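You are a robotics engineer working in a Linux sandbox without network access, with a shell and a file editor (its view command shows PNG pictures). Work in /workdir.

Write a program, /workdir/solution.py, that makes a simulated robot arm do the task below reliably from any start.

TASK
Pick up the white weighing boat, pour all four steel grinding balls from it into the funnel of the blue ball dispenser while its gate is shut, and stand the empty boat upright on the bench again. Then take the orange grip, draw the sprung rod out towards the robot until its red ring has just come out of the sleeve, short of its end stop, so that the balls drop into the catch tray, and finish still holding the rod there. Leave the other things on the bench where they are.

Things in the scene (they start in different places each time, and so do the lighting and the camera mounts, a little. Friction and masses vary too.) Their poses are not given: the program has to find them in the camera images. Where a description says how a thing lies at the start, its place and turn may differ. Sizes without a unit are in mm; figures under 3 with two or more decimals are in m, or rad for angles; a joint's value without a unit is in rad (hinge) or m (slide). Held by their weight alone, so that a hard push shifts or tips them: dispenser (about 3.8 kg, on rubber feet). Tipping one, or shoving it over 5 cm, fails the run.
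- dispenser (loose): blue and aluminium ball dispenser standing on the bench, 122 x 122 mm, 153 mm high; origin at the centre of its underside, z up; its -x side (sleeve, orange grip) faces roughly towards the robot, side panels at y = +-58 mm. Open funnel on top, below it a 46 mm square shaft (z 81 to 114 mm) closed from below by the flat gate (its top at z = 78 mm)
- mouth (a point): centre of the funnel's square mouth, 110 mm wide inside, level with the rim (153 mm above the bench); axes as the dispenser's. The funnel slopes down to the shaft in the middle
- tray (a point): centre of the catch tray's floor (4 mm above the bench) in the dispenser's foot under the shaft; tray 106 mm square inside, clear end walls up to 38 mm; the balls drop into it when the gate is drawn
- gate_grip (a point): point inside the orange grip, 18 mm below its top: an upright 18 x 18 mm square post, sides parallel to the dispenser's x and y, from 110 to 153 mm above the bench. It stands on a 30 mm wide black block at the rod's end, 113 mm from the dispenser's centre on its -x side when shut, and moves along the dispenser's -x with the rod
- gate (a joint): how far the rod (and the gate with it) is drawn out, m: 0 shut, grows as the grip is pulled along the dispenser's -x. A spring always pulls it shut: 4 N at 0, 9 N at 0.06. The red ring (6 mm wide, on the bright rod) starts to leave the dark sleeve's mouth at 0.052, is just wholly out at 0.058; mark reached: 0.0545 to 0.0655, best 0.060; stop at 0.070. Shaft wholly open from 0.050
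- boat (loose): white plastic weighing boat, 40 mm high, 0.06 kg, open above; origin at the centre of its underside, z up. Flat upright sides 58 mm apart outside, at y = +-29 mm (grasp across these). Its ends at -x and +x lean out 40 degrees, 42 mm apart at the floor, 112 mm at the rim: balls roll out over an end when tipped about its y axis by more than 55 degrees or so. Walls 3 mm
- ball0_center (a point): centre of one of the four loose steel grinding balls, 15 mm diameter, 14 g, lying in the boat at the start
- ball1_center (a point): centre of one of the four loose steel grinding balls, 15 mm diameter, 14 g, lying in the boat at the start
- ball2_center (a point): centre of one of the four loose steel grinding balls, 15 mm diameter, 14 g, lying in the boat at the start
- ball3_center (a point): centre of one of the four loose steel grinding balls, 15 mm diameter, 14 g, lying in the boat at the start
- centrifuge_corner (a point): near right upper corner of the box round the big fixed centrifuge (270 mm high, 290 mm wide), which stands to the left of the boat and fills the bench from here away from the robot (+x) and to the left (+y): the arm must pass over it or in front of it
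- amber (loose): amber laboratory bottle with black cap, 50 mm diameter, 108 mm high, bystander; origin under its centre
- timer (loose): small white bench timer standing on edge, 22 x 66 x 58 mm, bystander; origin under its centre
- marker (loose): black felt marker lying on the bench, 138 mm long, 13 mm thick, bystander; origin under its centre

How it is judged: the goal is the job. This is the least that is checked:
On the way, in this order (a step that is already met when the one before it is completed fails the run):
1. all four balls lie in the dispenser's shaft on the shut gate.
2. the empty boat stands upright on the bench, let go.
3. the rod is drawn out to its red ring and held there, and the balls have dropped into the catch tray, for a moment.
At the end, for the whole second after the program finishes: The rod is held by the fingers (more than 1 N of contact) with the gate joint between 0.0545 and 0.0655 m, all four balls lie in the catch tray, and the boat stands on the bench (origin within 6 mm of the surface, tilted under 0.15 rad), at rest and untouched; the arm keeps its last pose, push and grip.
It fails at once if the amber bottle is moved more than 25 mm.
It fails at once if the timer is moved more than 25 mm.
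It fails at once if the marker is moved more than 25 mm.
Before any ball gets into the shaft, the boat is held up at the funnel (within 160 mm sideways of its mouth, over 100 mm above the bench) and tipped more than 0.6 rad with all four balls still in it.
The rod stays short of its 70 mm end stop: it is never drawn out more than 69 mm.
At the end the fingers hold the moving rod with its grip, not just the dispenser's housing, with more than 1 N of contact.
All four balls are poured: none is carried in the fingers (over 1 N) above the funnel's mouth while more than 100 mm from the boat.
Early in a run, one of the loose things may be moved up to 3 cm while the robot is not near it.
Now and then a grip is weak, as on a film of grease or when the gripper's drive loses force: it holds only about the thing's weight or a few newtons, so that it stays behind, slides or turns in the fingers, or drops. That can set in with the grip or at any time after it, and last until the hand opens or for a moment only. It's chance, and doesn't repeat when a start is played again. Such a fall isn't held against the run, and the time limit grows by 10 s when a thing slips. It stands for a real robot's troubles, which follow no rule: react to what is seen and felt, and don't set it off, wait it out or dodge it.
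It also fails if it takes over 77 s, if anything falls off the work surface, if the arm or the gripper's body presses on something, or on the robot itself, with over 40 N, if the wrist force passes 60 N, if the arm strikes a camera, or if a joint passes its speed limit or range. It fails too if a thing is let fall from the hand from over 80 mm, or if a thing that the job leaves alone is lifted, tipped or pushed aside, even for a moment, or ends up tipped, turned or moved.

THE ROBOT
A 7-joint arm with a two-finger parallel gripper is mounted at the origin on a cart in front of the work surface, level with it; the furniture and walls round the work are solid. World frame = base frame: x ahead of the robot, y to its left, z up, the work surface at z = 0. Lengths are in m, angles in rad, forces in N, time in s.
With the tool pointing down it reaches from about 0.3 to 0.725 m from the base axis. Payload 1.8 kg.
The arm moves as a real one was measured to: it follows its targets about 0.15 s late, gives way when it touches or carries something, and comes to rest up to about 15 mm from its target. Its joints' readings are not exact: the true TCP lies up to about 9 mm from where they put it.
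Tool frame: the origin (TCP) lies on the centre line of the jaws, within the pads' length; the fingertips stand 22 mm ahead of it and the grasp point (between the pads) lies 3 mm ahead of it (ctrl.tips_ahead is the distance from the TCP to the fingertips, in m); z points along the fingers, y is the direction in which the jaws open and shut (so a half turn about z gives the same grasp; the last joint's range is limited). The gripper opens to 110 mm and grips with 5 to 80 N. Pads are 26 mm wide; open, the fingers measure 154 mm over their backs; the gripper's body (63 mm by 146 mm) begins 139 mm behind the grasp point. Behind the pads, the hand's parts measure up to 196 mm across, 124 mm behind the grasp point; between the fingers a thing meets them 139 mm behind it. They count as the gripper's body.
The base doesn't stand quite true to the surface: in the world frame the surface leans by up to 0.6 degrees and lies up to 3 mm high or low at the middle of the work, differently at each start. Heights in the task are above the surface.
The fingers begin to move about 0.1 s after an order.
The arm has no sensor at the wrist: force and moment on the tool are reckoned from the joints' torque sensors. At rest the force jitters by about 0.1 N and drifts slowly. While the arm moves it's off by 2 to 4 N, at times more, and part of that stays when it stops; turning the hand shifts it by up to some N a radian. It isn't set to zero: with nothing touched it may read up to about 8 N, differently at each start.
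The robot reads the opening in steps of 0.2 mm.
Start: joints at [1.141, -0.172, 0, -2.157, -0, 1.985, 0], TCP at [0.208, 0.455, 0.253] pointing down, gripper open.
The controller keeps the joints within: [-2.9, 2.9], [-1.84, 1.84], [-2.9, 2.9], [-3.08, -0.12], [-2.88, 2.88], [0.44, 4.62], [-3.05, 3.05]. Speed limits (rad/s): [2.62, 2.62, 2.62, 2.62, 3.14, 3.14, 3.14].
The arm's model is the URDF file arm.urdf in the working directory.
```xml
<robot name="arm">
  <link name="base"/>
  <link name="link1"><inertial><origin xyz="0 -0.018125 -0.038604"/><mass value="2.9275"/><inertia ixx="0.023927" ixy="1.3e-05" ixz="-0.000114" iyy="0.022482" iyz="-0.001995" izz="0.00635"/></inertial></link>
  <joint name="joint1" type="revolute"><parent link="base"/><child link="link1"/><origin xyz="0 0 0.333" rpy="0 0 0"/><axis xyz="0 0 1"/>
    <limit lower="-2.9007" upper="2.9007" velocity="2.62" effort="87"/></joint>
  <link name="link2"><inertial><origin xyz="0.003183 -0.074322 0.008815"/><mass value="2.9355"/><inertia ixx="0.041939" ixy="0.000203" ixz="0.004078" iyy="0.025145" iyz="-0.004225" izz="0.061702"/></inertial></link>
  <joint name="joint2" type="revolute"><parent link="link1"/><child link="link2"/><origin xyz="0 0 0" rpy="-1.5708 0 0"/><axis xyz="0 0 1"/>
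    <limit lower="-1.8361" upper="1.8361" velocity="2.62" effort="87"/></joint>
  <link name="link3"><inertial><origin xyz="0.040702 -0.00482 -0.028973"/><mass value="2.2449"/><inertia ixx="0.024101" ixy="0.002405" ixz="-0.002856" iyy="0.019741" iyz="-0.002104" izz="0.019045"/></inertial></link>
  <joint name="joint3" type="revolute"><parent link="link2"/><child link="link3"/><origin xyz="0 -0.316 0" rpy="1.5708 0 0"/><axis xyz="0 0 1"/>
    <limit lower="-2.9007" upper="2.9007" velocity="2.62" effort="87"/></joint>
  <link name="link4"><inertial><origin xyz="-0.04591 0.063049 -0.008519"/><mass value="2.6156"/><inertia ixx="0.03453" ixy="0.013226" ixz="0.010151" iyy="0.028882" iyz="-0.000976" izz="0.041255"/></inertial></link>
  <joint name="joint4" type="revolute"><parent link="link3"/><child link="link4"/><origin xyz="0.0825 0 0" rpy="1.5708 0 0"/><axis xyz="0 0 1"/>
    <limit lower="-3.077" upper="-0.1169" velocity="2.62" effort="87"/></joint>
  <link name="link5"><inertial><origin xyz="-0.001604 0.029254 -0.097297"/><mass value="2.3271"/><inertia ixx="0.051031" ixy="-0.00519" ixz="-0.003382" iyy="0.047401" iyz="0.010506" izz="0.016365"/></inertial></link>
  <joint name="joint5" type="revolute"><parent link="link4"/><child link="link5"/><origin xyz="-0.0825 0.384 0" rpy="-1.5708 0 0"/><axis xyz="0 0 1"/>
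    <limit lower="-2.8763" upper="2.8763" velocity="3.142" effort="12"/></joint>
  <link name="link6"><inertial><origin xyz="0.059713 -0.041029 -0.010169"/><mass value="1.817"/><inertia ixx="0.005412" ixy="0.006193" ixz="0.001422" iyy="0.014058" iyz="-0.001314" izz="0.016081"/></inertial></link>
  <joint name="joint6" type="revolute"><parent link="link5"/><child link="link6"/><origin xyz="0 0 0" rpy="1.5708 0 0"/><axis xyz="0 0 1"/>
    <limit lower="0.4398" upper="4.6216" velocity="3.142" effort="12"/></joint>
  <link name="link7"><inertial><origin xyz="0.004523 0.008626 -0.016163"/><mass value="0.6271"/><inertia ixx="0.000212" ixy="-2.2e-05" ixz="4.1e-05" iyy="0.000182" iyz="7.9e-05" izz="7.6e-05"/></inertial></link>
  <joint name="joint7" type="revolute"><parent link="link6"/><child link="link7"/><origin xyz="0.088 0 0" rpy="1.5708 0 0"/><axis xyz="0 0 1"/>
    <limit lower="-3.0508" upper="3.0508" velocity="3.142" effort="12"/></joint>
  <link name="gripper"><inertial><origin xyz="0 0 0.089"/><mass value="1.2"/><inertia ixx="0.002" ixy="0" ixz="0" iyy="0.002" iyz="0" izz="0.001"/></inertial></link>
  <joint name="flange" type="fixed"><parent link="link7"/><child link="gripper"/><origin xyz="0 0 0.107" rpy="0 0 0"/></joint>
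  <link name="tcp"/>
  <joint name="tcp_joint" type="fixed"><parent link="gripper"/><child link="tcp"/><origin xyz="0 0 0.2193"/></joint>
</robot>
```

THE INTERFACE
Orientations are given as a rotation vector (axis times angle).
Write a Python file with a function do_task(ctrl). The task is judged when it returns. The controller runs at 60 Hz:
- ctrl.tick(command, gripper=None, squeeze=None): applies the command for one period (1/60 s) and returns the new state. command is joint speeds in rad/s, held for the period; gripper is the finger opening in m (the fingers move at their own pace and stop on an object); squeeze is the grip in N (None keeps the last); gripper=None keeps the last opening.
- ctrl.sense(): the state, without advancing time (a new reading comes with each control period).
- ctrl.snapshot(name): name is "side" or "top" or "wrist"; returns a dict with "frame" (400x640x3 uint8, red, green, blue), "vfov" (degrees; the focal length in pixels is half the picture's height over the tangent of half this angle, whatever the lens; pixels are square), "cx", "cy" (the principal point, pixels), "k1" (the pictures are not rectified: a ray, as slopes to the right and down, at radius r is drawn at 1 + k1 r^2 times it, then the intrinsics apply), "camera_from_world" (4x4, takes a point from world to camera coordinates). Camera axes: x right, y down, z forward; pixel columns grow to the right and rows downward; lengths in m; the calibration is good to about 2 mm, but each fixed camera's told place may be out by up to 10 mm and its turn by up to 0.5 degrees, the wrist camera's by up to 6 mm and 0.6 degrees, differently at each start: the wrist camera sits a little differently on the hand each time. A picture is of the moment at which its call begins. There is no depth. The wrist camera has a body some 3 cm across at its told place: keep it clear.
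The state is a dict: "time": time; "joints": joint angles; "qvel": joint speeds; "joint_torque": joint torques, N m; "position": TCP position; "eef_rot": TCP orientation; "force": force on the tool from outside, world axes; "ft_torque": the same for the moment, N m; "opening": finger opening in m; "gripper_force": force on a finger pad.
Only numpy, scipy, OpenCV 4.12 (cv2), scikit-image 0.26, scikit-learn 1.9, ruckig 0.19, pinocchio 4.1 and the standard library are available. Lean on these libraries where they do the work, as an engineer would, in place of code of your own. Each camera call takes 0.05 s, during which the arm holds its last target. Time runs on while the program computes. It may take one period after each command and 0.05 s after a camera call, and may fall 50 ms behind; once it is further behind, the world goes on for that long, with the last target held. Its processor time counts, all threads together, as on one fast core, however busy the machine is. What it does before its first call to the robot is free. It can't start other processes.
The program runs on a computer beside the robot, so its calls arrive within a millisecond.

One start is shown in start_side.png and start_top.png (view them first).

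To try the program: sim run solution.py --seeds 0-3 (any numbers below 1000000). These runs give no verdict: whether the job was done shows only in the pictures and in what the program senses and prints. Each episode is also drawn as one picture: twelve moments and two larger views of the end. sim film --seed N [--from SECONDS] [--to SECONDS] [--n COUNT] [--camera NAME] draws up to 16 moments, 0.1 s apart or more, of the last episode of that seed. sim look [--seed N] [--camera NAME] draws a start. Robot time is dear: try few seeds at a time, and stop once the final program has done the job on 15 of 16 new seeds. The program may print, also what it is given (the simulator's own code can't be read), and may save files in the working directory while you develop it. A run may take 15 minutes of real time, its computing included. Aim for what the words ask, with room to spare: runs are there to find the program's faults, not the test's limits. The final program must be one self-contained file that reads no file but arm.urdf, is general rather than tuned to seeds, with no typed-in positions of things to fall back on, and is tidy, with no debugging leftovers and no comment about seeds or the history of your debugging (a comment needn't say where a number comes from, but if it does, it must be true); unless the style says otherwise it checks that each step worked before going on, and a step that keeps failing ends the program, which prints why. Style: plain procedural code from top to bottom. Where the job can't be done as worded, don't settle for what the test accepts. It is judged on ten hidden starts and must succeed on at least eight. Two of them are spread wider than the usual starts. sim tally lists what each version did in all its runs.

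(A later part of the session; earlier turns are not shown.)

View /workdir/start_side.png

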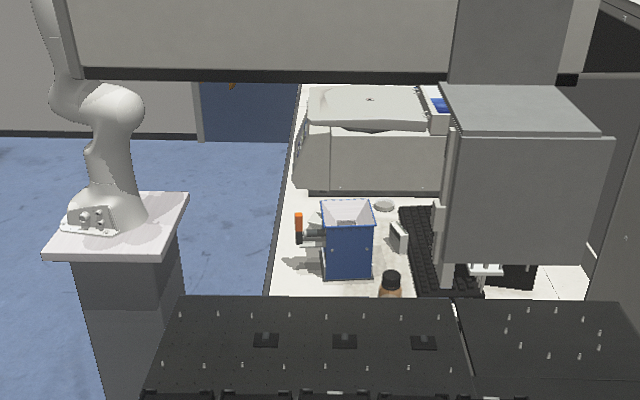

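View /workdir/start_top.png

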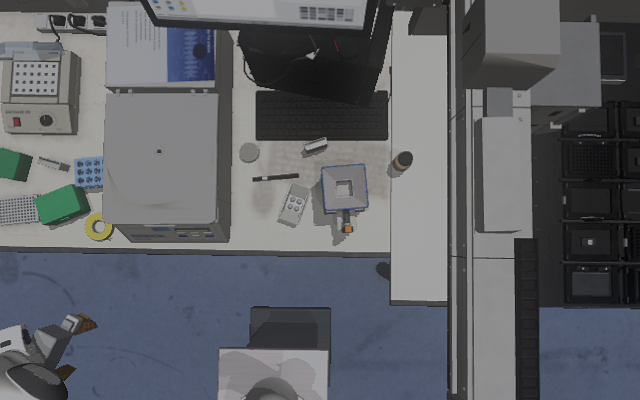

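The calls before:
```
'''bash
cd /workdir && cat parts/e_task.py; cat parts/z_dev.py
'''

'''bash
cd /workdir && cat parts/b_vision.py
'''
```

```text
# ---------------------------------------------------------------- the job

BOAT_SQUEEZE, POST_SQUEEZE = 30.0, 50.0
BOAT_SUPPORT = 0.28
ATTEMPTS = 4


def report(arm, message):
    print(f"{arm['state']['time']:5.1f} s  {message}")


def survey(arm):
    """Find everything from above the bench's front edge; returns the scene."""
    scene = {"dispenser": find_dispenser(make_view(arm["ctrl"].snapshot("top")))}
    lookout = hand_pose((0.41, np.clip(scene["dispenser"][1, 3] + 0.11, -0.16, -0.06), 0.36), 0, -0.42)
    follow(arm, np.linspace(joints(arm), solve_joints(lookout, joints(arm)), 20), speed=0.8, tolerance=0.008)
    for _ in range(ATTEMPTS):
        view = wrist_view(arm)
        if refit_dispenser(scene, view, finger_silhouette(view)):
            scene["colour"], scene["front"] = find_bench(view, scene)
            scene["side"] = find_centrifuge(view, scene)
            if scene["side"] is not None:
                scene["boat"], support = find_upright(BOAT, view, on_bench(scene, 0.012), 10)
                if support > BOAT_SUPPORT:
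                    scene["bystanders"] = find_bystanders(view, scene)
                    return scene
        aside = np.sign(scene["dispenser"][1, 3] + 0.09 - tool(arm)[1, 3])
        move(arm, shifted(tool(arm), (0.01, 0.06 * aside, 0)))
    raise StepFailed("the dispenser, the centrifuge or the boat is not to be seen")


def look_at_boat(arm, scene, reach):
    """Update the standing boat, sought within reach of its last place, and its neighbours; returns success."""
    view = wrist_view(arm)
    refit_dispenser(scene, view, finger_silhouette(view))
    side = find_centrifuge(view, scene)
    if side is not None and abs(side - scene["side"]) < 0.02:
        scene["side"] = side
    boat, support = find_upright(BOAT, view, on_bench(scene, 0.005) & (map_distance(scene["boat"], (0, 0)) < reach), 6)
    if support > BOAT_SUPPORT:
        scene["boat"] = boat
        scene["bystanders"] = renew(scene["bystanders"], find_bystanders(view, scene))
    return support > BOAT_SUPPORT


def find_boat_again(arm, scene):
    """After the boat has been let go: make sure that it stands upright, and find where."""
    if look_at_boat(arm, scene, 0.07):
        return
    for x in (0.02, -0.04):
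        travel(arm, hand_pose((scene["front"] + x, np.clip(scene["boat"][1, 3], -0.16, -0.04), 0.33), 0, -0.42), scene)
        if look_at_boat(arm, scene, 0.5):
            return
    raise StepFailed("the boat does not stand upright on the bench")


def check_grip(arm, grip):
    """Look at the boat in the jaws and update the grip's record; returns whether the boat has stayed put."""
    view = wrist_view(arm)
    expected = view["tool"] @ grip["held"]
    boat, support = fit(BOAT, expected, view, (0.002, 0.001, 0.002, 0.01, 0.04, 0.01), (3, 1.6, 1.6, 0.9, 0.9, 0.9), 160)
    if support < 0.75 * grip["support"]:
        pivot = view["tool"] @ pose((0, 0, 0.008))
        starts = [shifted(pivot @ pose(pitch=turn) @ inv(pivot) @ expected, -sunk * UP)
                  for turn in (0, -0.25, 0.25, -0.5, 0.5, -0.8, 0.8) for sunk in (0.003, 0.017)]
        rough = best_of(fit(BOAT, start, view, (0.005, 0.001, 0.005, 0, 0.1, 0), (6, 3, 3, 1.6, 1.6), 130)
                        for start in starts)[0]
        boat, support = best_of([(boat, support), fit(BOAT, rough, view, (0.002, 0.001, 0.002, 0.01, 0.04, 0.01))])
    grip["checked"] = arm["state"]["time"]
    if support > 0.2:
        grip["held"] = inv(view["tool"]) @ boat
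    change = inv(grip["first"]) @ grip["held"]
    slid = np.linalg.norm((apply(change, BOAT_MIDDLE) - BOAT_MIDDLE)[[0, 2]])
    grip["slipped"] |= slid > 0.006 or abs(np.arctan2(change[2, 0], change[0, 0])) > 0.13
    return not grip["slipped"] and not boat_is_gone(arm)


def boat_is_gone(arm):
    return arm["state"]["opening"] < BOAT_WIDTH - 0.008


def feel_grip(arm, grip):
    """Squeeze harder when the grip weakens or has slipped; returns whether the boat is gone."""
    force = arm["state"]["gripper_force"]
    grip["slipped"] |= boat_is_gone(arm) or force < 0.4 * BOAT_SQUEEZE
    if grip["slipped"] or force < 0.8 * BOAT_SQUEEZE:
        arm["squeeze"] = 2 * BOAT_SQUEEZE
    return boat_is_gone(arm)


def watch_grip(arm, grip):
    """Feel the grip, and look at it now and then; returns whether the boat has slipped."""
    feel_grip(arm, grip)
    if not grip["slipped"] and arm["state"]["time"] > grip["checked"] + 0.6:
        check_grip(arm, grip)
    return grip["slipped"]


def let_go(arm, opening):
    set_fingers(arm, opening)
    move(arm, shifted(tool(arm), 0.04 * UP), speed=0.12, tolerance=0.008)
    move(arm, at_height(tool(arm), max(HOVER_HEIGHT, tool(arm)[2, 3] + 0.001)), speed=0.3, tolerance=0.008)


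def descend_on_boat(arm, scene, grasp, opening):
    """Go down to a grasp from above, correcting it by a last look; returns whether nothing was in the way."""
    wait(arm, 0.25 if opening < arm["state"]["opening"] - 0.02 else DT, opening)
    hover = at_height(grasp, HOVER_HEIGHT - 0.015)
    distance, angle = difference(tool(arm), hover)
    if distance > 0.03 or angle > 0.05:
        travel(arm, hover, scene, tolerance=0.006)
    if not move(arm, hover, shifted(grasp, 0.05 * UP), speed=0.22, tolerance=0.003, force_limit=15):
        return False
    boat, support = fit(BOAT, scene["boat"], wrist_view(arm), (0.003, 0.003, 0.003, 0, 0, 0.02))
    if support > BOAT_SUPPORT:
        grasp = boat @ inv(scene["boat"]) @ grasp
        scene["boat"] = boat
    move(arm, shifted(grasp, 0.041 * UP), grasp, speed=0.08, tolerance=0.002, force_limit=10)
    return difference(tool(arm), grasp)[0] < 0.008


def drag_boat(arm, scene, pinch, shift):
    """Slide the boat along the bench by one of its side walls."""
    if descend_on_boat(arm, scene, pinch, PINCH_OPENING):
        set_fingers(arm, 0.0, 15.0)
        move(arm, shifted(tool(arm), shift + 0.001 * UP), speed=0.07, force_limit=10)
        scene["boat"] = shifted(scene["boat"], shift)
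    let_go(arm, PINCH_OPENING)
    wait(arm, 0.3, 0.07)


def hover_over_boat(arm, scene):
    """Go to where the boat would be taken from, and look at it from there."""
    plan = plan_grasp(scene, joints(arm), 0.002) or plan_drag(scene, joints(arm))
    if plan is None:
        raise StepFailed("the boat is out of reach")
    wait(arm, 0.2, 0.086)
    travel(arm, at_height(plan[0], HOVER_HEIGHT), scene, tolerance=0.006)
    find_boat_again(arm, scene)


def make_room(arm, scene):
    """A grasp and its opening, after dragging the boat clear if it stands too close to something."""
    plan = plan_grasp(scene, joints(arm), 0.01)
    drag = plan_drag(scene, joints(arm)) if plan is None or plan[2] < 0.007 else None
    if drag is not None:
        report(arm, "dragging the boat to where there is room to grasp it")
        drag_boat(arm, scene, *drag)
        find_boat_again(arm, scene)
        plan = plan_grasp(scene, joints(arm), 0.01)
    if plan is None or plan[2] < -0.002:
        raise StepFailed("there is no room to grasp the boat")
    return plan[:2]


def pick_boat(arm, scene):
    """Grasp the boat and raise it a little; returns the grip's record, or None with the hand free again."""
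    grasp, opening = make_room(arm, scene)
    if descend_on_boat(arm, scene, grasp, opening):
        set_fingers(arm, BOAT_WIDTH - 0.018, BOAT_SQUEEZE)
        view = wrist_view(arm)
        standing = scene["boat"] @ pose(yaw=np.pi * (scene["boat"][:3, 0] @ grasp[:3, 0] < 0))
        boat, support = best_of(fit(BOAT, start, view, (0.003, 0.002, 0.003, 0.04, 0.04, 0.01))
                                for start in (view["tool"] @ in_hand(view["tool"], standing), standing))
        held = inv(view["tool"]) @ boat
        grip = {"held": held, "first": held, "support": support, "slipped": False, "checked": 0.0}
        if abs(arm["state"]["opening"] - BOAT_WIDTH) < 0.005 and support > 0.2:
            move(arm, shifted(tool(arm), 0.016 * UP), speed=0.08)
            if check_grip(arm, grip):
                return grip
            move(arm, shifted(tool(arm), -UP * max(0.001, boat_altitude(arm, scene, grip))), speed=0.06, force_limit=6)
    let_go(arm, opening)
    find_boat_again(arm, scene)
    return None


def boat_altitude(arm, scene, grip):
    """Height of the held boat's lowest corner above the bench."""
    return apply(tool(arm) @ grip["held"], BOAT_CORNERS)[:, 2].min() - scene["boat"][2, 3]


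def carry_to_funnel(arm, scene, grip):
    """Bring the boat, partly tipped, to the funnel, taking a close look at it; returns the way to pour, or None."""
    options = {"interrupt": partial(watch_grip, arm, grip), "speed": 0.25, "turn_rate": 1.6}
    clear = plan_lift(scene, grip["held"], tool(arm))
    if difference(clear, tool(arm))[0] > 0.001 and not move(arm, clear, **options):
        return None
    if not move(arm, carried(clear, grip["held"], scene), tolerance=0.008, **options):
        return None
    way = plan_pour(scene, grip["held"], joints(arm), 0.025) or plan_pour(scene, grip["held"], joints(arm), 0.0)
    if way is None or not travel(arm, plan_funnel_look(arm, scene, grip["held"], way), scene, tolerance=0.008, **options):
        return None
    view = wrist_view(arm)
    refit_dispenser(scene, view, finger_silhouette(view) | silhouette(view, view["tool"] @ grip["held"], BOAT_CORNERS))
    return way if move(arm, pour_pose(scene, grip["held"], way, READY_TILT), **options) else None


def pour(arm, scene, grip, way):
    """Tip the boat until it is empty, and back; returns whether it was seen empty.

    After a slip the pour is finished from where the boat then sits in the jaws.
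    """
    def tip_to(tipped, **options):
        now = tilt(tool(arm) @ grip["held"])
        path = joint_path(joints(arm), pour_waypoints(scene, grip["held"], way, now, tipped))
        return path is not None and follow(arm, path, tolerance=0.008, **options)

    gone = partial(feel_grip, arm, grip)
    emptied, last_tilt = False, POUR_TILT
    for _ in range(ATTEMPTS - 1):
        lean = np.pi - tilt(pour_pose(scene, grip["held"], way, READY_TILT))
        reached = tip_to(min(last_tilt, READY_TILT + STEEPEST_LEAN - lean), turn_rate=0.55,
                         interrupt=gone if grip["slipped"] else partial(watch_grip, arm, grip))
        wait(arm, 0.3 if reached else DT)
        check_grip(arm, grip)
        if gone():
            return False
        view = wrist_view(arm)
        boat = view["tool"] @ grip["held"]
        emptied = reached and tilt(boat) > POUR_TILT - 0.2 and balls_in_boat(view, boat) == 0
        if emptied:
            break
        last_tilt += 0.12 * reached
    tip_to(READY_TILT, turn_rate=1.4, interrupt=gone)
    return emptied


def set_down(arm, scene, grip):
    """Stand the boat on the bench, allowing for how it has turned in the jaws, and let go."""
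    gone = partial(feel_grip, arm, grip)
    if grip["slipped"]:
        check_grip(arm, grip)
    if not gone():
        place = plan_set_down(scene, grip["held"], joints(arm))
        stand = place @ grip["held"]
        if boat_altitude(arm, scene, grip) < RIM_HEIGHT - 0.02 and not over_funnel(arm, scene):
            stand = pose([*(tool(arm) @ grip["held"])[:2, 3], stand[2, 3]], heading(tool(arm)))
        else:
            travel(arm, carried(place, grip["held"], scene), scene, speed=0.3, tolerance=0.008, interrupt=gone)
        for height, speed, force_limit in ((0.015, 0.25, 12), (-0.004, 0.04, 5)):
            check_grip(arm, grip)
            if not gone():
                move(arm, shifted(stand, height * UP) @ inv(grip["held"]), speed=speed, force_limit=force_limit, interrupt=gone)
        scene["boat"] = stand
    if gone():
        report(arm, "the boat has dropped from the jaws")
    let_go(arm, RELEASE_OPENING)
    find_boat_again(arm, scene)


def over_funnel(arm, scene):
    return tool(arm)[2, 3] > RIM_HEIGHT and np.linalg.norm((tool(arm) - scene["dispenser"])[:2, 3]) < 0.12


def count_poured_balls(arm, scene):
    most = 0
    for offset in (-0.01, 0.015, -0.035):
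        travel(arm, plan_shaft_look(arm, scene, offset), scene, tolerance=0.006)
        view = wrist_view(arm)
        refit_dispenser(scene, view, finger_silhouette(view))
        most = max(most, balls_in_shaft(view, scene["dispenser"], 0.32))
        if most == BALL_COUNT:
            break
    return most


def load_dispenser(arm, scene):
    """Pour the balls into the shaft and stand the boat down again, grasping afresh after a slip."""
    hover_over_boat(arm, scene)
    for _ in range(ATTEMPTS):
        grip = pick_boat(arm, scene)
        if grip is None:
            report(arm, "the boat did not come up with the hand")
            continue
        way = carry_to_funnel(arm, scene, grip)
        emptied = way is not None and pour(arm, scene, grip, way)
        if grip["slipped"]:
            report(arm, "the boat slipped")
        set_down(arm, scene, grip)
        if emptied or balls_in_boat(wrist_view(arm), scene["boat"]) == 0:
            count = count_poured_balls(arm, scene)
            if count == BALL_COUNT:
                report(arm, "four balls are in the shaft and the boat stands on the bench")
                return
            if emptied:
                raise StepFailed(f"the boat is empty, but only {count} balls are in the shaft")
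            hover_over_boat(arm, scene)
    raise StepFailed("the balls could not be poured")


def grasp_post(arm, scene):
    """Close the jaws on the orange post; returns whether it is between them."""
    grasp = plan_post_grasp(scene, joints(arm))
    wait(arm, DT, POST_OPENING)
    travel(arm, scene["dispenser"] @ at_height(grasp, POST_APPROACH_HEIGHT), scene)
    view = wrist_view(arm)
    refit_dispenser(scene, view, finger_silhouette(view))
    grasp = scene["dispenser"] @ grasp
    if not move(arm, shifted(grasp, 0.045 * UP), grasp, speed=0.12, tolerance=0.0015, force_limit=12):
        return False
    set_fingers(arm, 0.0, POST_SQUEEZE)
    return abs(arm["state"]["opening"] - POST_WIDTH) < 0.005


def pull_rod(arm, scene):
    """Draw the grasped rod to its mark; returns whether it stays there. If not, it is eased back."""
    def lost():
        return arm["state"]["opening"] < POST_WIDTH - 0.007

    dispenser = scene["dispenser"]
    outwards = -dispenser[:3, 0]
    start = tool(arm)
    shut = post_and_rim(wrist_view(arm), dispenser)
    if shut is None:
        return False
    gate, pull = 0.0, GATE_GOAL + 0.001
    for _ in range(ATTEMPTS):
        move(arm, shifted(tool(arm), pull * outwards), speed=0.045, tolerance=0.001, interrupt=lost, guide=outwards)
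        wait(arm, 0.4)
        view = wrist_view(arm)
        seen = post_and_rim(view, dispenser)
        if lost() or seen is None:
            return False
        post_moved, rim_moved = np.subtract(shut, seen)
        gate = post_moved - rim_moved
        slip = (view["tool"] - start)[:3, 3] @ outwards - post_moved
        if slip > 0.004 or arm["state"]["gripper_force"] < 0.6 * POST_SQUEEZE:
            break
        if abs(gate - GATE_GOAL) < 0.0015 and red_ring_length(view, dispenser) > 0.004:
            report(arm, f"the rod is held {1000 * gate:.1f} mm out, with its red ring showing")
            return True
        pull = GATE_GOAL - gate
    move(arm, shifted(tool(arm), -max(gate - 0.004, 0.001) * outwards), speed=0.08, interrupt=lost, guide=outwards)
    return False


def open_gate(arm, scene):
    for _ in range(ATTEMPTS):
        if grasp_post(arm, scene) and pull_rod(arm, scene):
            if balls_in_shaft(wrist_view(arm), scene["dispenser"], 0.5):
                raise StepFailed("the gate is open, but a ball still shows in the shaft")
            return
        report(arm, "the grip on the rod did not hold")
        set_fingers(arm, POST_OPENING)
        move(arm, at_height(tool(arm), POST_APPROACH_HEIGHT), speed=0.2, tolerance=0.008)
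    raise StepFailed("the rod could not be held at its mark")


def do_task(ctrl):
    try:
        arm = connect(ctrl)
        scene = survey(arm)
        load_dispenser(arm, scene)
        open_gate(arm, scene)
    except StepFailed as failure:
        print(f"stopped: {failure}")


_real = do_task
def do_task(ctrl):
    import pickle, time, traceback
    log, pics, ev = [], [], []
    np.set_printoptions(precision=4, suppress=True, linewidth=200)
    F = {'plan': eval(open('data/fault.txt').read()), 'g': .11}
    class W:
        tips_ahead = ctrl.tips_ahead
        def sense(s): return ctrl.sense()
        def tick(s, c, gripper=None, squeeze=None):
            if gripper is not None: F['g'] = gripper
            if F['plan']:
                stage, delay, dur, op = F['plan'][0]
                if F.get('t0') is None and F.get('stage') == stage: F['t0'] = len(log) + delay * 60
                if F.get('t0') is not None and len(log) >= F['t0']:
                    if len(log) > F['t0'] + dur * 60 or F['g'] > op + .005: F['plan'].pop(0); F['t0'] = None; F['stage'] = None; gripper = F['g']
                    else: gripper = op
            r = ctrl.tick(c, gripper, squeeze); log.append((np.array(c), gripper, r)); return r
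        def snapshot(s, n):
            st = ctrl.sense(); r = ctrl.snapshot(n); pics.append((n, st, r)); return r
    G = globals()
    def spy(name, fmt, loud=True):
        f = G[name]
        def g(*a, **k):
            t0 = len(log); F['stage'] = name if name in STAGES else F.get('stage'); r = f(*a, **k); m = '%5.1f   [%d] %s %s' % (log[-1][2]['time'] if log else 0, len(pics) - 1, name, fmt(a, r, t0)); ev.append(m)
            if loud: print(m)
            return r
        G[name] = g
    spy('refit_dispenser', lambda a, r, t: '%s %s %.2f' % (r, a[0]['dispenser'][:3, 3], heading(a[0]['dispenser'])), False)
    spy('look_at_boat', lambda a, r, t: '%s %s side %.3f front %.3f by %d' % (r, a[1]['boat'][:3, 3], a[1]['side'], a[1]['front'], len(a[1]['bystanders'])), False)
    spy('plan_grasp', lambda a, r, t: r and '%s %s room %s' % (np.degrees(pin.rpy.matrixToRpy(r[0][:3, :3])).round(), r[1], clearances([r[0]], hand_points(r[1]), all_boxes(a[0]))))
    spy('check_grip', lambda a, r, t: '%s %s ' % (r, np.r_[(inv(a[1]['first'])@a[1]['held'])[:3,3],pin.log3((inv(a[1]['first'])@a[1]['held'])[:3,:3])]), False)
    spy('plan_funnel_look', lambda a, r, t: '%s %.0f %d' % ((r - a[1]['dispenser'])[:3, 3], np.degrees(a[3][0]), a[3][1]), False)
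    spy('ball_scores', lambda a, r, t: '%s %s' % ('shaft' if a[3] > .05 else 'boat', r.round(2)))
    spy('post_and_rim', lambda a, r, t: np.array(r), False)
    spy('red_ring_length', lambda a, r, t: '%.4f' % r, False)
    def dev(a, r, t):
        if len(a[1]) < 2: return ''
        P = np.array([tool_at(q)[:3, 3] for q in a[1]]); P = np.array([np.interp(np.linspace(0, len(P) - 1, 200), np.arange(len(P)), c) for c in P.T]).T
        X = np.array([l[2]['position'] for l in log[t::3]]); Fo = np.array([l[2]['force'] for l in log[t:]])
        return '%s dur %.1f len %.3f dev %.4f end %.4f dF %.1f' % (r, (len(log) - t) / 60, np.linalg.norm(P[-1] - P[0]), np.linalg.norm(X[:, None] - P, axis=2).min(1).max(), np.linalg.norm(log[-1][2]['position'] - P[-1]), np.linalg.norm(Fo - Fo[0], axis=1).max())
    spy('follow', dev, False)
    STAGES = ('carry_to_funnel', 'pour', 'set_down', 'pull_rod', 'make_room')
    for n in STAGES: spy(n, lambda a, r, t: '', False)
    try: _real(W()); W().snapshot('top')
    except Exception: print(traceback.format_exc()[-900:])
    finally:
        pickle.dump((log, pics), open('data/last.pkl', 'wb')); open('data/last.txt', 'w').write('\n'.join(ev) + '\n')
```

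```text
# ---------------------------------------------------------------- pictures

def make_view(shot, correction=(0, 0, 0)):
    """A picture with its camera model; correction shifts the scene in camera axes."""
    return {"frame": shot["frame"], "k1": shot["k1"], "centre": np.array([shot["cx"], shot["cy"]]),
            "focal": shot["frame"].shape[0] / 2 / np.tan(np.radians(shot["vfov"]) / 2),
            "from_world": shifted(shot["camera_from_world"], correction), "fields": {}}


def eye(view):
    return inv(view["from_world"])[:3, 3]


def project(view, points):
    local = apply(view["from_world"], points)
    slopes = local[..., :2] / np.maximum(local[..., 2:], 0.01)
    return slopes * (1 + view["k1"] * (slopes ** 2).sum(-1, keepdims=True)) * view["focal"] + view["centre"]


def rays(view, pixels):
    """Viewing rays in camera axes, of unit depth."""
    drawn = (np.asarray(pixels, float) - view["centre"]) / view["focal"]
    slopes = drawn / (1 + view["k1"] * (drawn ** 2).sum(-1, keepdims=True))
    return np.concatenate([slopes, np.ones_like(slopes[..., :1])], -1)


def on_plane(view, pixels, z):
    direction = rays(view, pixels) @ view["from_world"][:3, :3]
    origin = eye(view)
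    return origin + direction * (z - origin[2]) / direction[..., 2:]


def sample(image, pixels):
    return cv2.remap(image, pixels.astype(np.float32), None, cv2.INTER_LINEAR)


def gradients(frame, blur):
    smooth = cv2.GaussianBlur(frame.astype(np.float32), (0, 0), blur)
    return [cv2.Sobel(smooth, cv2.CV_32F, *order) for order in ((1, 0), (0, 1))]


def edge_field(view, blur):
    """Edges as (cos 2a, sin 2a) of their normal's angle a; faint ones count nearly as much as strong ones."""
    fields = view["fields"]
    if not fields:
        gx, gy = gradients(view["frame"], 0.7)
        thin = cv2.Canny((4 * gx).astype(np.int16), (4 * gy).astype(np.int16), 20, 36, L2gradient=True) > 0
        gx, gy = gx[thin], gy[thin]
        power = (gx ** 2 + gy ** 2).sum(1)
        weight = 1 / (power + 14 * np.sqrt(power))
        fields[0] = np.zeros(thin.shape + (2,), np.float32)
        fields[0][thin] = np.c_[(gx ** 2 - gy ** 2).sum(1), 2 * (gx * gy).sum(1)] * weight[:, None]
    if blur not in fields:
        fields[blur] = cv2.GaussianBlur(fields[0], (0, 0), blur) * np.float32(2.3 * blur)
    return fields[blur]


def edge_support(view, blur, pixels, tangents):
    """For each pixel, 0 to 1: how well an edge runs there along the given tangent."""
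    angle = 2 * np.arctan2(tangents[..., 0], -tangents[..., 1])
    field = sample(edge_field(view, blur), pixels)
    along = field[..., 0] * np.cos(angle) + field[..., 1] * np.sin(angle)
    across = field[..., 1] * np.cos(angle) - field[..., 0] * np.sin(angle)
    return np.clip(along - np.abs(across), 0, 1)


def mount_correction(shot, state):
    """Offset of the wrist camera from its told place, from where it sees the open fingertips."""
    view = make_view(shot)
    corners = apply(tool_pose(state), [[PAD_HALF_WIDTH, side * state["opening"] / 2, TIPS_AHEAD] for side in (-1, 1)])
    frame = view["frame"].astype(float)
    warmth = (frame[..., 0] - frame[..., 2]) / (frame[..., 0] + frame[..., 2] + 10)
    seen = []
    for (u, v), inwards in zip(sorted(project(view, corners).astype(int).tolist()), (1, -1)):
        patch = warmth[v - 25:v + 55, u - 25:u + 26][:, ::inwards]
        floor, finger = np.median(patch[:12]), np.median(patch[45:60, :8])
        _, labels, stats, _ = cv2.connectedComponentsWithStats(np.uint8(patch > 0.55 * floor + 0.45 * finger))
        if finger < floor + 0.1:
            raise StepFailed("the wrist camera does not see the fingertips")
        patch = labels == 1 + np.argmax(stats[1:, cv2.CC_STAT_AREA])
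        top = np.argmax(patch.any(1))
        rows = np.arange(3, 28)
        inner_edge = 25.5 - np.argmax(patch[top + rows, ::-1], 1)
        seen.append((u + inwards * np.polyfit(rows, inner_edge, 1)[1], v - 25.5 + top))
    left, right = rays(view, seen)
    middle = (left + right) / 2 * state["opening"] / np.linalg.norm(left - right)
    return middle - apply(view["from_world"], corners.mean(0))


# ---------------------------------------------------------------- edge models

def edge_points(start, end, faces=(UP, UP), inside=False, spacing=0.005):
    """Rows of point, tangent, the normals of the two faces that meet there, and an inside flag."""
    length = np.linalg.norm(end - start)
    count = max(2, round(length / spacing))
    return [np.r_[start + (end - start) * (i + 0.5) / count, (end - start) / length, faces[0], faces[1], inside]
            for i in range(count)]


def loop_edges(corners, **options):
    return [row for i in range(4) for row in edge_points(corners[i - 1], corners[i], **options)]


def solid_edges(bottom, top):
    """Edges of a convex body between two rectangles."""
    normals = [np.cross(bottom[i] - bottom[i - 1], top[i] - bottom[i]) for i in range(4)]
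    rows = loop_edges(top)
    for i in range(4):
        rows += edge_points(bottom[i - 1], bottom[i], (normals[i], normals[i]))
        rows += edge_points(bottom[i], top[i], (normals[i], normals[(i + 1) % 4]))
    return rows


def hollow_edges(floor, opening):
    """Edges of a hollow that is looked into through its opening."""
    rows = loop_edges(opening) + loop_edges(floor, inside=True)
    for low, high in zip(floor, opening):
        rows += edge_points(low, high, inside=True)
    return rows


BOAT_OPENING = rectangle(0.0538, 0.026, BOAT_HEIGHT)
BOAT_CORNERS = np.r_[rectangle(BOAT_FOOT, BOAT_WIDTH / 2, 0), rectangle(BOAT_LIP, BOAT_WIDTH / 2, BOAT_HEIGHT)]
BOAT = {"opening": BOAT_OPENING[1], "outline": BOAT_CORNERS[5], "edges": np.array(
    solid_edges(BOAT_CORNERS[:4], BOAT_CORNERS[4:]) + hollow_edges(rectangle(0.021, 0.026, 0.003), BOAT_OPENING))}
MOUTH = rectangle(0.058, 0.058, RIM_HEIGHT)
DISPENSER = {"opening": MOUTH[1], "edges": np.array(
    hollow_edges(rectangle(0.0235, 0.0235, 0.115), MOUTH) + loop_edges(rectangle(0.0615, 0.0615, RIM_HEIGHT - 0.001))
    + solid_edges(*(rectangle(POST_WIDTH / 2, POST_WIDTH / 2, z, POST_X) for z in (0.110, RIM_HEIGHT))))}
DISPENSER_CORNERS = np.vstack([rectangle(*half, z, x) for half, x, heights in
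                               (((0.063, 0.063), 0, (0, RIM_HEIGHT)), ((0.012, 0.03), POST_X, (0.07, RIM_HEIGHT)))
                               for z in heights])
TIMER_CORNERS = [rectangle(TIMER_SIZE[0] / 2, TIMER_SIZE[1] / 2, z) for z in (0, TIMER_SIZE[2])]
TIMER = {"opening": TIMER_CORNERS[1][1], "outline": TIMER_CORNERS[1][1], "edges": np.array(solid_edges(*TIMER_CORNERS))}


def seen_through(opening, points, camera):
    """Whether the line from each point to the camera passes through the opening (half x, half y, z)."""
    sight = camera - points
    crossing = points + sight * ((opening[2] - points[:, 2]) / sight[:, 2])[:, None]
    return (np.abs(crossing[:, :2]) <= opening[:2]).all(1)


def visible_edges(model, T, view):
    edges = model["edges"]
    camera = apply(inv(T), eye(view))
    sight = camera - edges[:, :3]
    facing = ((sight * edges[:, 6:9]).sum(1) > 0) | ((sight * edges[:, 9:12]).sum(1) > 0)
    edges = edges[facing & ((edges[:, 12] == 0) | seen_through(model["opening"], edges[:, :3], camera))]
    return edges[:, :3], edges[:, 3:6]


def nudged(T, step):
    return T @ pose(step[:3], step[5], step[4], step[3])


def fit(model, T, view, spread, blurs=(3, 3, 1.6, 1.6, 1.6, 0.9, 0.9, 0.9, 0.9), tries=250):
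    """Cross-entropy search for the pose whose edges the picture supports best; returns pose and support.

    spread is the doubt about T along and about its own x, y and z.
    """
    random = np.random.default_rng(0)
    spread = np.asarray(spread, float)
    mean, covariance = np.zeros(6), np.diag(spread ** 2)
    for blur in blurs:
        steps = np.clip(random.multivariate_normal(mean, covariance, tries), -2.5 * spread, 2.5 * spread)
        steps[0] = mean
        current = nudged(T, mean)
        points, tangents = visible_edges(model, current, view)
        if len(points) == 0:
            return T, 0.0
        pixels = project(view, apply(current, points))
        tangents = project(view, apply(current, points + 1e-3 * tangents)) - pixels
        slopes = np.array([project(view, apply(nudged(T, mean + h), points)) - pixels for h in 1e-4 * np.eye(6)])
        score = edge_support(view, blur, pixels + np.tensordot(steps - mean, slopes / 1e-4, 1), tangents).mean(1)
        best = steps[np.argsort(-score)[:tries // 16]]
        mean = best[:len(best) // 2].mean(0)
        covariance = 1.3 * np.cov(best.T) + 0.05 * covariance
    return nudged(T, mean), score.max()


def ball_scores(view, T, half_size, z, step=0.0012):
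    """Strength, best first, of the round outlines of a ball's size within a rectangle of T at height z."""
    grid = np.array([[x, y, z] for x in np.arange(-half_size[0], half_size[0], step)
                     for y in np.arange(-half_size[1], half_size[1], step)])
    centres = apply(T, grid)
    angles = np.linspace(0, 2 * np.pi, 28, endpoint=False)
    facing = Rotation.align_vectors([centres.mean(0) - eye(view)], [UP])[0]
    circle = facing.apply(np.c_[np.cos(angles), np.sin(angles), 0 * angles])
    pixels = project(view, centres[:, None] + 0.96 * BALL_RADIUS * circle)
    tangents = np.roll(pixels[0], 1, 0) - np.roll(pixels[0], -1, 0)
    tx, ty = (tangents / np.linalg.norm(tangents, axis=1, keepdims=True)).T[..., None]
    gx, gy = (sample(gradient, pixels) / 8 for gradient in gradients(view["frame"], 0.5))
    radial, around = (np.linalg.norm(part, axis=-1) for part in (gx * ty - gy * tx, gx * tx + gy * ty))
    score = (np.maximum(radial - 2 * around, 0) / (np.hypot(radial, around) + 3)).mean(1)
    peaks = []
    for _ in range(BALL_COUNT):
        peaks.append(score.max())
        score[np.linalg.norm(grid - grid[np.argmax(score)], axis=1) < 1.7 * BALL_RADIUS] = 0
    return np.array(peaks)


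def balls_in_boat(view, boat):
    return (ball_scores(view, boat, (0.02, 0.02), 0.003 + BALL_RADIUS) > 0.4).sum()


def balls_in_shaft(view, dispenser, least_score):
    return (ball_scores(view, dispenser, (0.018, 0.018), GATE_HEIGHT + BALL_RADIUS) > least_score).sum()


# ---------------------------------------------------------------- finding things

CELL = 0.002
MAP = np.stack(np.meshgrid(np.arange(0.30, 0.82, CELL), np.arange(-0.48, 0.30, CELL), indexing="ij"), -1)


def map_pixels(view, z):
    """Where each cell of the map of the arm's reach, at height z, lies in the picture."""
    return project(view, np.dstack([MAP, np.full(MAP.shape[:2], z)]))


def map_distance(T, half_size):
    """Distance of each map cell from a rectangle centred on T."""
    local = (MAP - T[:2, 3]) @ T[:2, :2]
    return np.linalg.norm(np.maximum(np.abs(local) - half_size, 0), axis=-1)


def silhouette(view, T, corners):
    """The pixels that a convex thing covers, with a small margin."""
    mask = np.zeros(view["frame"].shape[:2], np.uint8)
    cv2.fillConvexPoly(mask, cv2.convexHull(np.clip(project(view, apply(T, corners)), -5000, 5000).astype(np.int32)), 1)
    return cv2.dilate(mask, np.ones((5, 5)))


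def finger_silhouette(view):
    left, right = (silhouette(view, view["tool"], hand_points(view["opening"], (side,), body=False)) for side in (-1, 1))
    return left | right


def on_map(view, covered, z):
    """The picture's colours on the map at height z, and which cells are in sight and not covered."""
    pixels = map_pixels(view, z)
    return sample(view["frame"], pixels).astype(np.float32), sample(1 - covered, pixels) > 0


def outline_candidates(model, view, allowed, count):
    """Likely poses of an upright thing, from the match of its top rectangle with the edges on the map."""
    half_x, half_y, height = model["outline"]
    field = edge_field({"frame": sample(view["frame"], map_pixels(view, height)), "fields": {}}, 1.2)
    rim = np.array(loop_edges(rectangle(half_x - 0.001, half_y - 0.001, 0), spacing=0.006))
    margin = int(np.hypot(half_x, half_y) / CELL) + 2
    yaws = np.radians(np.arange(0, 180, 6))
    score = np.zeros((len(yaws),) + allowed.shape, np.float32)
    for k, yaw in enumerate(yaws):
        cells = np.round(apply(pose(yaw=yaw), rim[:, :3])[:, :2] / CELL).astype(int) + margin
        along_x = field @ np.float32([np.cos(2 * yaw), -np.sin(2 * yaw)])
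        for axis, sign in ((0, 1), (1, -1)):
            along = np.pad(np.maximum(sign * along_x, 0), margin)
            for i, j in cells[np.abs(rim[:, 3 + axis]) > 0.5]:
                score[k] += along[i:i + allowed.shape[0], j:j + allowed.shape[1]]
    best_yaw, score = yaws[score.argmax(0)], score.max(0) * allowed
    candidates = []
    while len(candidates) < count and score.max() > 0:
        cell = np.unravel_index(score.argmax(), score.shape)
        candidates.append(pose([*MAP[cell], 0], best_yaw[cell]))
        score[np.hypot(*(MAP - MAP[cell]).T).T < 0.012] = 0
    return candidates


def find_upright(model, view, allowed, count=8):
    """Pose and support of a thing that stands on the bench within the allowed map cells."""
    fits = [fit(model, guess, view, (0.004, 0.004, 0.003, 0, 0, 0.06), (3, 1.6, 1.6, 0.9, 0.9), 130)
            for guess in outline_candidates(model, view, allowed, count)]
    if not fits:
        return None, 0.0
    return fit(model, best_of(fits)[0], view, (0.002, 0.002, 0.004, 0, 0, 0.02))


def best_of(fits):
    return max(fits, key=lambda found: found[1])


def find_dispenser(top):
    """Rough pose from the top picture: an orange post with a funnel behind it."""
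    hsv = cv2.cvtColor(sample(top["frame"], map_pixels(top, RIM_HEIGHT)), cv2.COLOR_RGB2HSV)
    _, labels, stats, _ = cv2.connectedComponentsWithStats(cv2.inRange(hsv, (5, 95, 60), (24, 255, 255)))
    fits = []
    for label in 1 + np.argsort(-stats[1:, cv2.CC_STAT_AREA])[:6]:
        post = MAP[labels == label].mean(0)
        for yaw in np.arctan2(post[1], post[0]) + np.radians(np.arange(-60, 61, 12)):
            guess = pose([*post, 0], yaw) @ pose([-POST_X, 0, 0])
            fits.append(fit(DISPENSER, guess, top, (0.004, 0.008, 0, 0, 0, 0.06), (1.6, 1.6, 0.9), 100))
    if not fits:
        raise StepFailed("no orange grip is to be seen")
    return best_of(fits)[0]


def without(view, covered):
    """The view with no edges in the covered pixels."""
    return dict(view, fields={0: edge_field(view, 0) * (1 - covered[..., None])})


def refit_dispenser(scene, view, covered):
    """Update the dispenser's pose if enough of it shows in a wrist picture; returns whether it did.

    The search also starts from around the last pose, as the dispenser may have been moved.
    """
    view = without(view, covered)
    starts = [(0, 0, 0)] + [(0.022 * np.cos(a), 0.022 * np.sin(a), 0) for a in np.arange(8) * np.pi / 4]
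    rough = best_of(fit(DISPENSER, shifted(scene["dispenser"], start), view, (0.007, 0.007, 0.002, 0, 0, 0.06),
                        (6, 3, 3, 1.6, 1.6), 160) for start in starts)[0]
    dispenser, support = fit(DISPENSER, rough, view, (0.002, 0.002, 0.003, 0, 0, 0.015))
    pixels = project(view, apply(dispenser, visible_edges(DISPENSER, dispenser, view)[0]))
    in_sight = sample(1 - covered, pixels[None]).mean()
    found = in_sight > 0.4 and support > 0.25 * in_sight
    if found:
        scene["dispenser"] = dispenser
    return found


def bench_map(view, scene):
    return on_map(view, silhouette(view, scene["dispenser"], DISPENSER_CORNERS) | finger_silhouette(view), 0)


def find_bench(view, scene):
    """The bench's colour, and the x of its front edge, where the blue floor ends."""
    colour, seen = bench_map(view, scene)
    around = colour[seen & (map_distance(scene["dispenser"], (0, 0)) < 0.25)]
    bench = np.median(around[around.sum(1) >= np.percentile(around.sum(1), 50)], 0)
    floor = seen & (colour[..., 2] / bench[2] > 1.15 * colour[..., 0] / bench[0] + 0.02)
    floor_rows = (floor.sum(1) > 0.3 * seen.sum(1)) & (MAP[:, 0, 0] < scene["dispenser"][0, 3])
    if not floor_rows.any():
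        raise StepFailed("the bench's front edge is not to be seen")
    return bench, MAP[floor_rows, 0, 0].max() + 0.018


def find_centrifuge(view, scene):
    """The y of the dark plinth along the centrifuge's right side, or None if it is not in sight."""
    colour, seen = bench_map(view, scene)
    xs, ys = MAP[:, 0, 0], MAP[0, :, 1]
    deep = (xs > scene["front"] + 0.07) & (xs < scene["front"] + 0.30)
    grey = np.where(seen, (colour / scene["colour"]).mean(-1), np.nan)[deep]
    usable = (seen[deep].mean(0) > 0.5) & (ys > scene["dispenser"][1, 3] + 0.12)
    profile = np.ones(len(ys))
    profile[usable] = np.nanpercentile(grey[:, usable], 70, axis=0)
    return ys[np.argmax(profile < 0.8 * profile.min() + 0.2)] if profile.min() < 0.7 else None


def box(T, half_size, top, bottom=-0.1):
    """An upright obstacle: the transform into its frame and its half sizes."""
    centre = pose([T[0, 3], T[1, 3], (top + bottom) / 2], heading(T))
    return inv(centre), np.array([*half_size, (top - bottom) / 2])


def blobs(mask, closing, least_area):
    """Pose and half sizes of the rectangle round each patch of map cells."""
    mask = cv2.morphologyEx(mask.astype(np.uint8), cv2.MORPH_CLOSE, np.ones((closing, closing)))
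    count, labels, stats, _ = cv2.connectedComponentsWithStats(mask)
    for label in range(1, count):
        if stats[label, cv2.CC_STAT_AREA] * CELL ** 2 > least_area:
            centre, size, angle = cv2.minAreaRect(MAP[labels == label].astype(np.float32) * 1000)
            yield pose([centre[0] / 1000, centre[1] / 1000, 0], np.radians(angle)), np.array(size) / 2000 + CELL / 2


def on_bench(scene, margin):
    """Map cells between the bench's edge and the centrifuge that the dispenser does not stand on."""
    return ((MAP[..., 0] > scene["front"] + margin) & (MAP[..., 1] < scene["side"] - margin)
            & (map_distance(scene["dispenser"], (0.061, 0.061)) > margin))


def find_bystanders(view, scene):
    """Boxes round the timer, the marker and the bottle, as far as they are in the picture."""
    covered = (silhouette(view, scene["boat"], BOAT_CORNERS) | finger_silhouette(view)
               | silhouette(view, scene["dispenser"], DISPENSER_CORNERS))

    def seen_at(z):
        colour, seen = on_map(view, covered, z)
        return colour / scene["colour"], seen & on_bench(scene, 0.006)

    found = []
    colour, seen = seen_at(TIMER_SIZE[2])
    timer, support = find_upright(TIMER, without(view, covered), seen & (colour.mean(-1) > 0.5), 6)
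    if support > 0.25:
        found.append(box(timer, np.array(TIMER_SIZE[:2]) / 2 + 0.002, TIMER_SIZE[2]))
        covered |= silhouette(view, timer, np.vstack(TIMER_CORNERS))
    colour, seen = seen_at(0.007)
    black = seen & (colour.max(-1) < 0.5)
    found += [box(T, half, 0.014) for T, half in blobs(black, 9, 2e-4) if 0.004 < half.min() < 0.012]
    colour, seen = seen_at(0.035)
    amber = seen & (colour[..., 0] > 1.25 * colour[..., 2]) & (colour[..., 0] > 0.3)
    found += [box(T, (0.032, 0.032), 0.108) for T, half in blobs(amber, 21, 4e-4) if 0.012 < half.min() < 0.05]
    return found


def renew(old, new):
    """The new boxes, and those old ones that have not been seen again as a whole."""
    def same(before, now):
        return (before[1][2] == now[1][2] and now[1][:2].max() > 0.8 * before[1][:2].max()
                and difference(inv(before[0]), inv(now[0]))[0] < 0.05)

    return new + [before for before in old if not any(same(before, now) for now in new)]


def rod_colours(view, dispenser, z):
    """Positions along the dispenser's x axis, and the hue and saturation seen there above the rod at height z."""
    along = np.arange(-0.23, -0.04, 0.0003)
    strip = [[[x, y, z] for y in np.linspace(-0.003, 0.003, 5)] for x in along]
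    colours = sample(view["frame"], project(view, apply(dispenser, strip)))
    hsv = cv2.cvtColor(np.median(colours, 1, keepdims=True).astype(np.float32), cv2.COLOR_RGB2HSV)[:, 0]
    return along, hsv[:, 0], hsv[:, 1]


def post_and_rim(view, dispenser):
    """Where the orange post and the blue front rim are along the dispenser's x axis; None if either is not seen."""
    along, hue, saturation = rod_colours(view, dispenser, RIM_HEIGHT)
    found = []
    for tint in ((hue > 12) & (hue < 50), (hue > 195) & (hue < 240) & (along > -0.085)):
        strength = saturation * tint
        if strength.max() < 0.2:
            return None
        found.append(np.median(along[strength > 0.7 * strength.max()]))
    return found


def red_ring_length(view, dispenser):
    along, hue, saturation = rod_colours(view, dispenser, ROD_HEIGHT)
    return (((hue < 10) | (hue > 340)) & (saturation > 0.3)).sum() * (along[1] - along[0])
```

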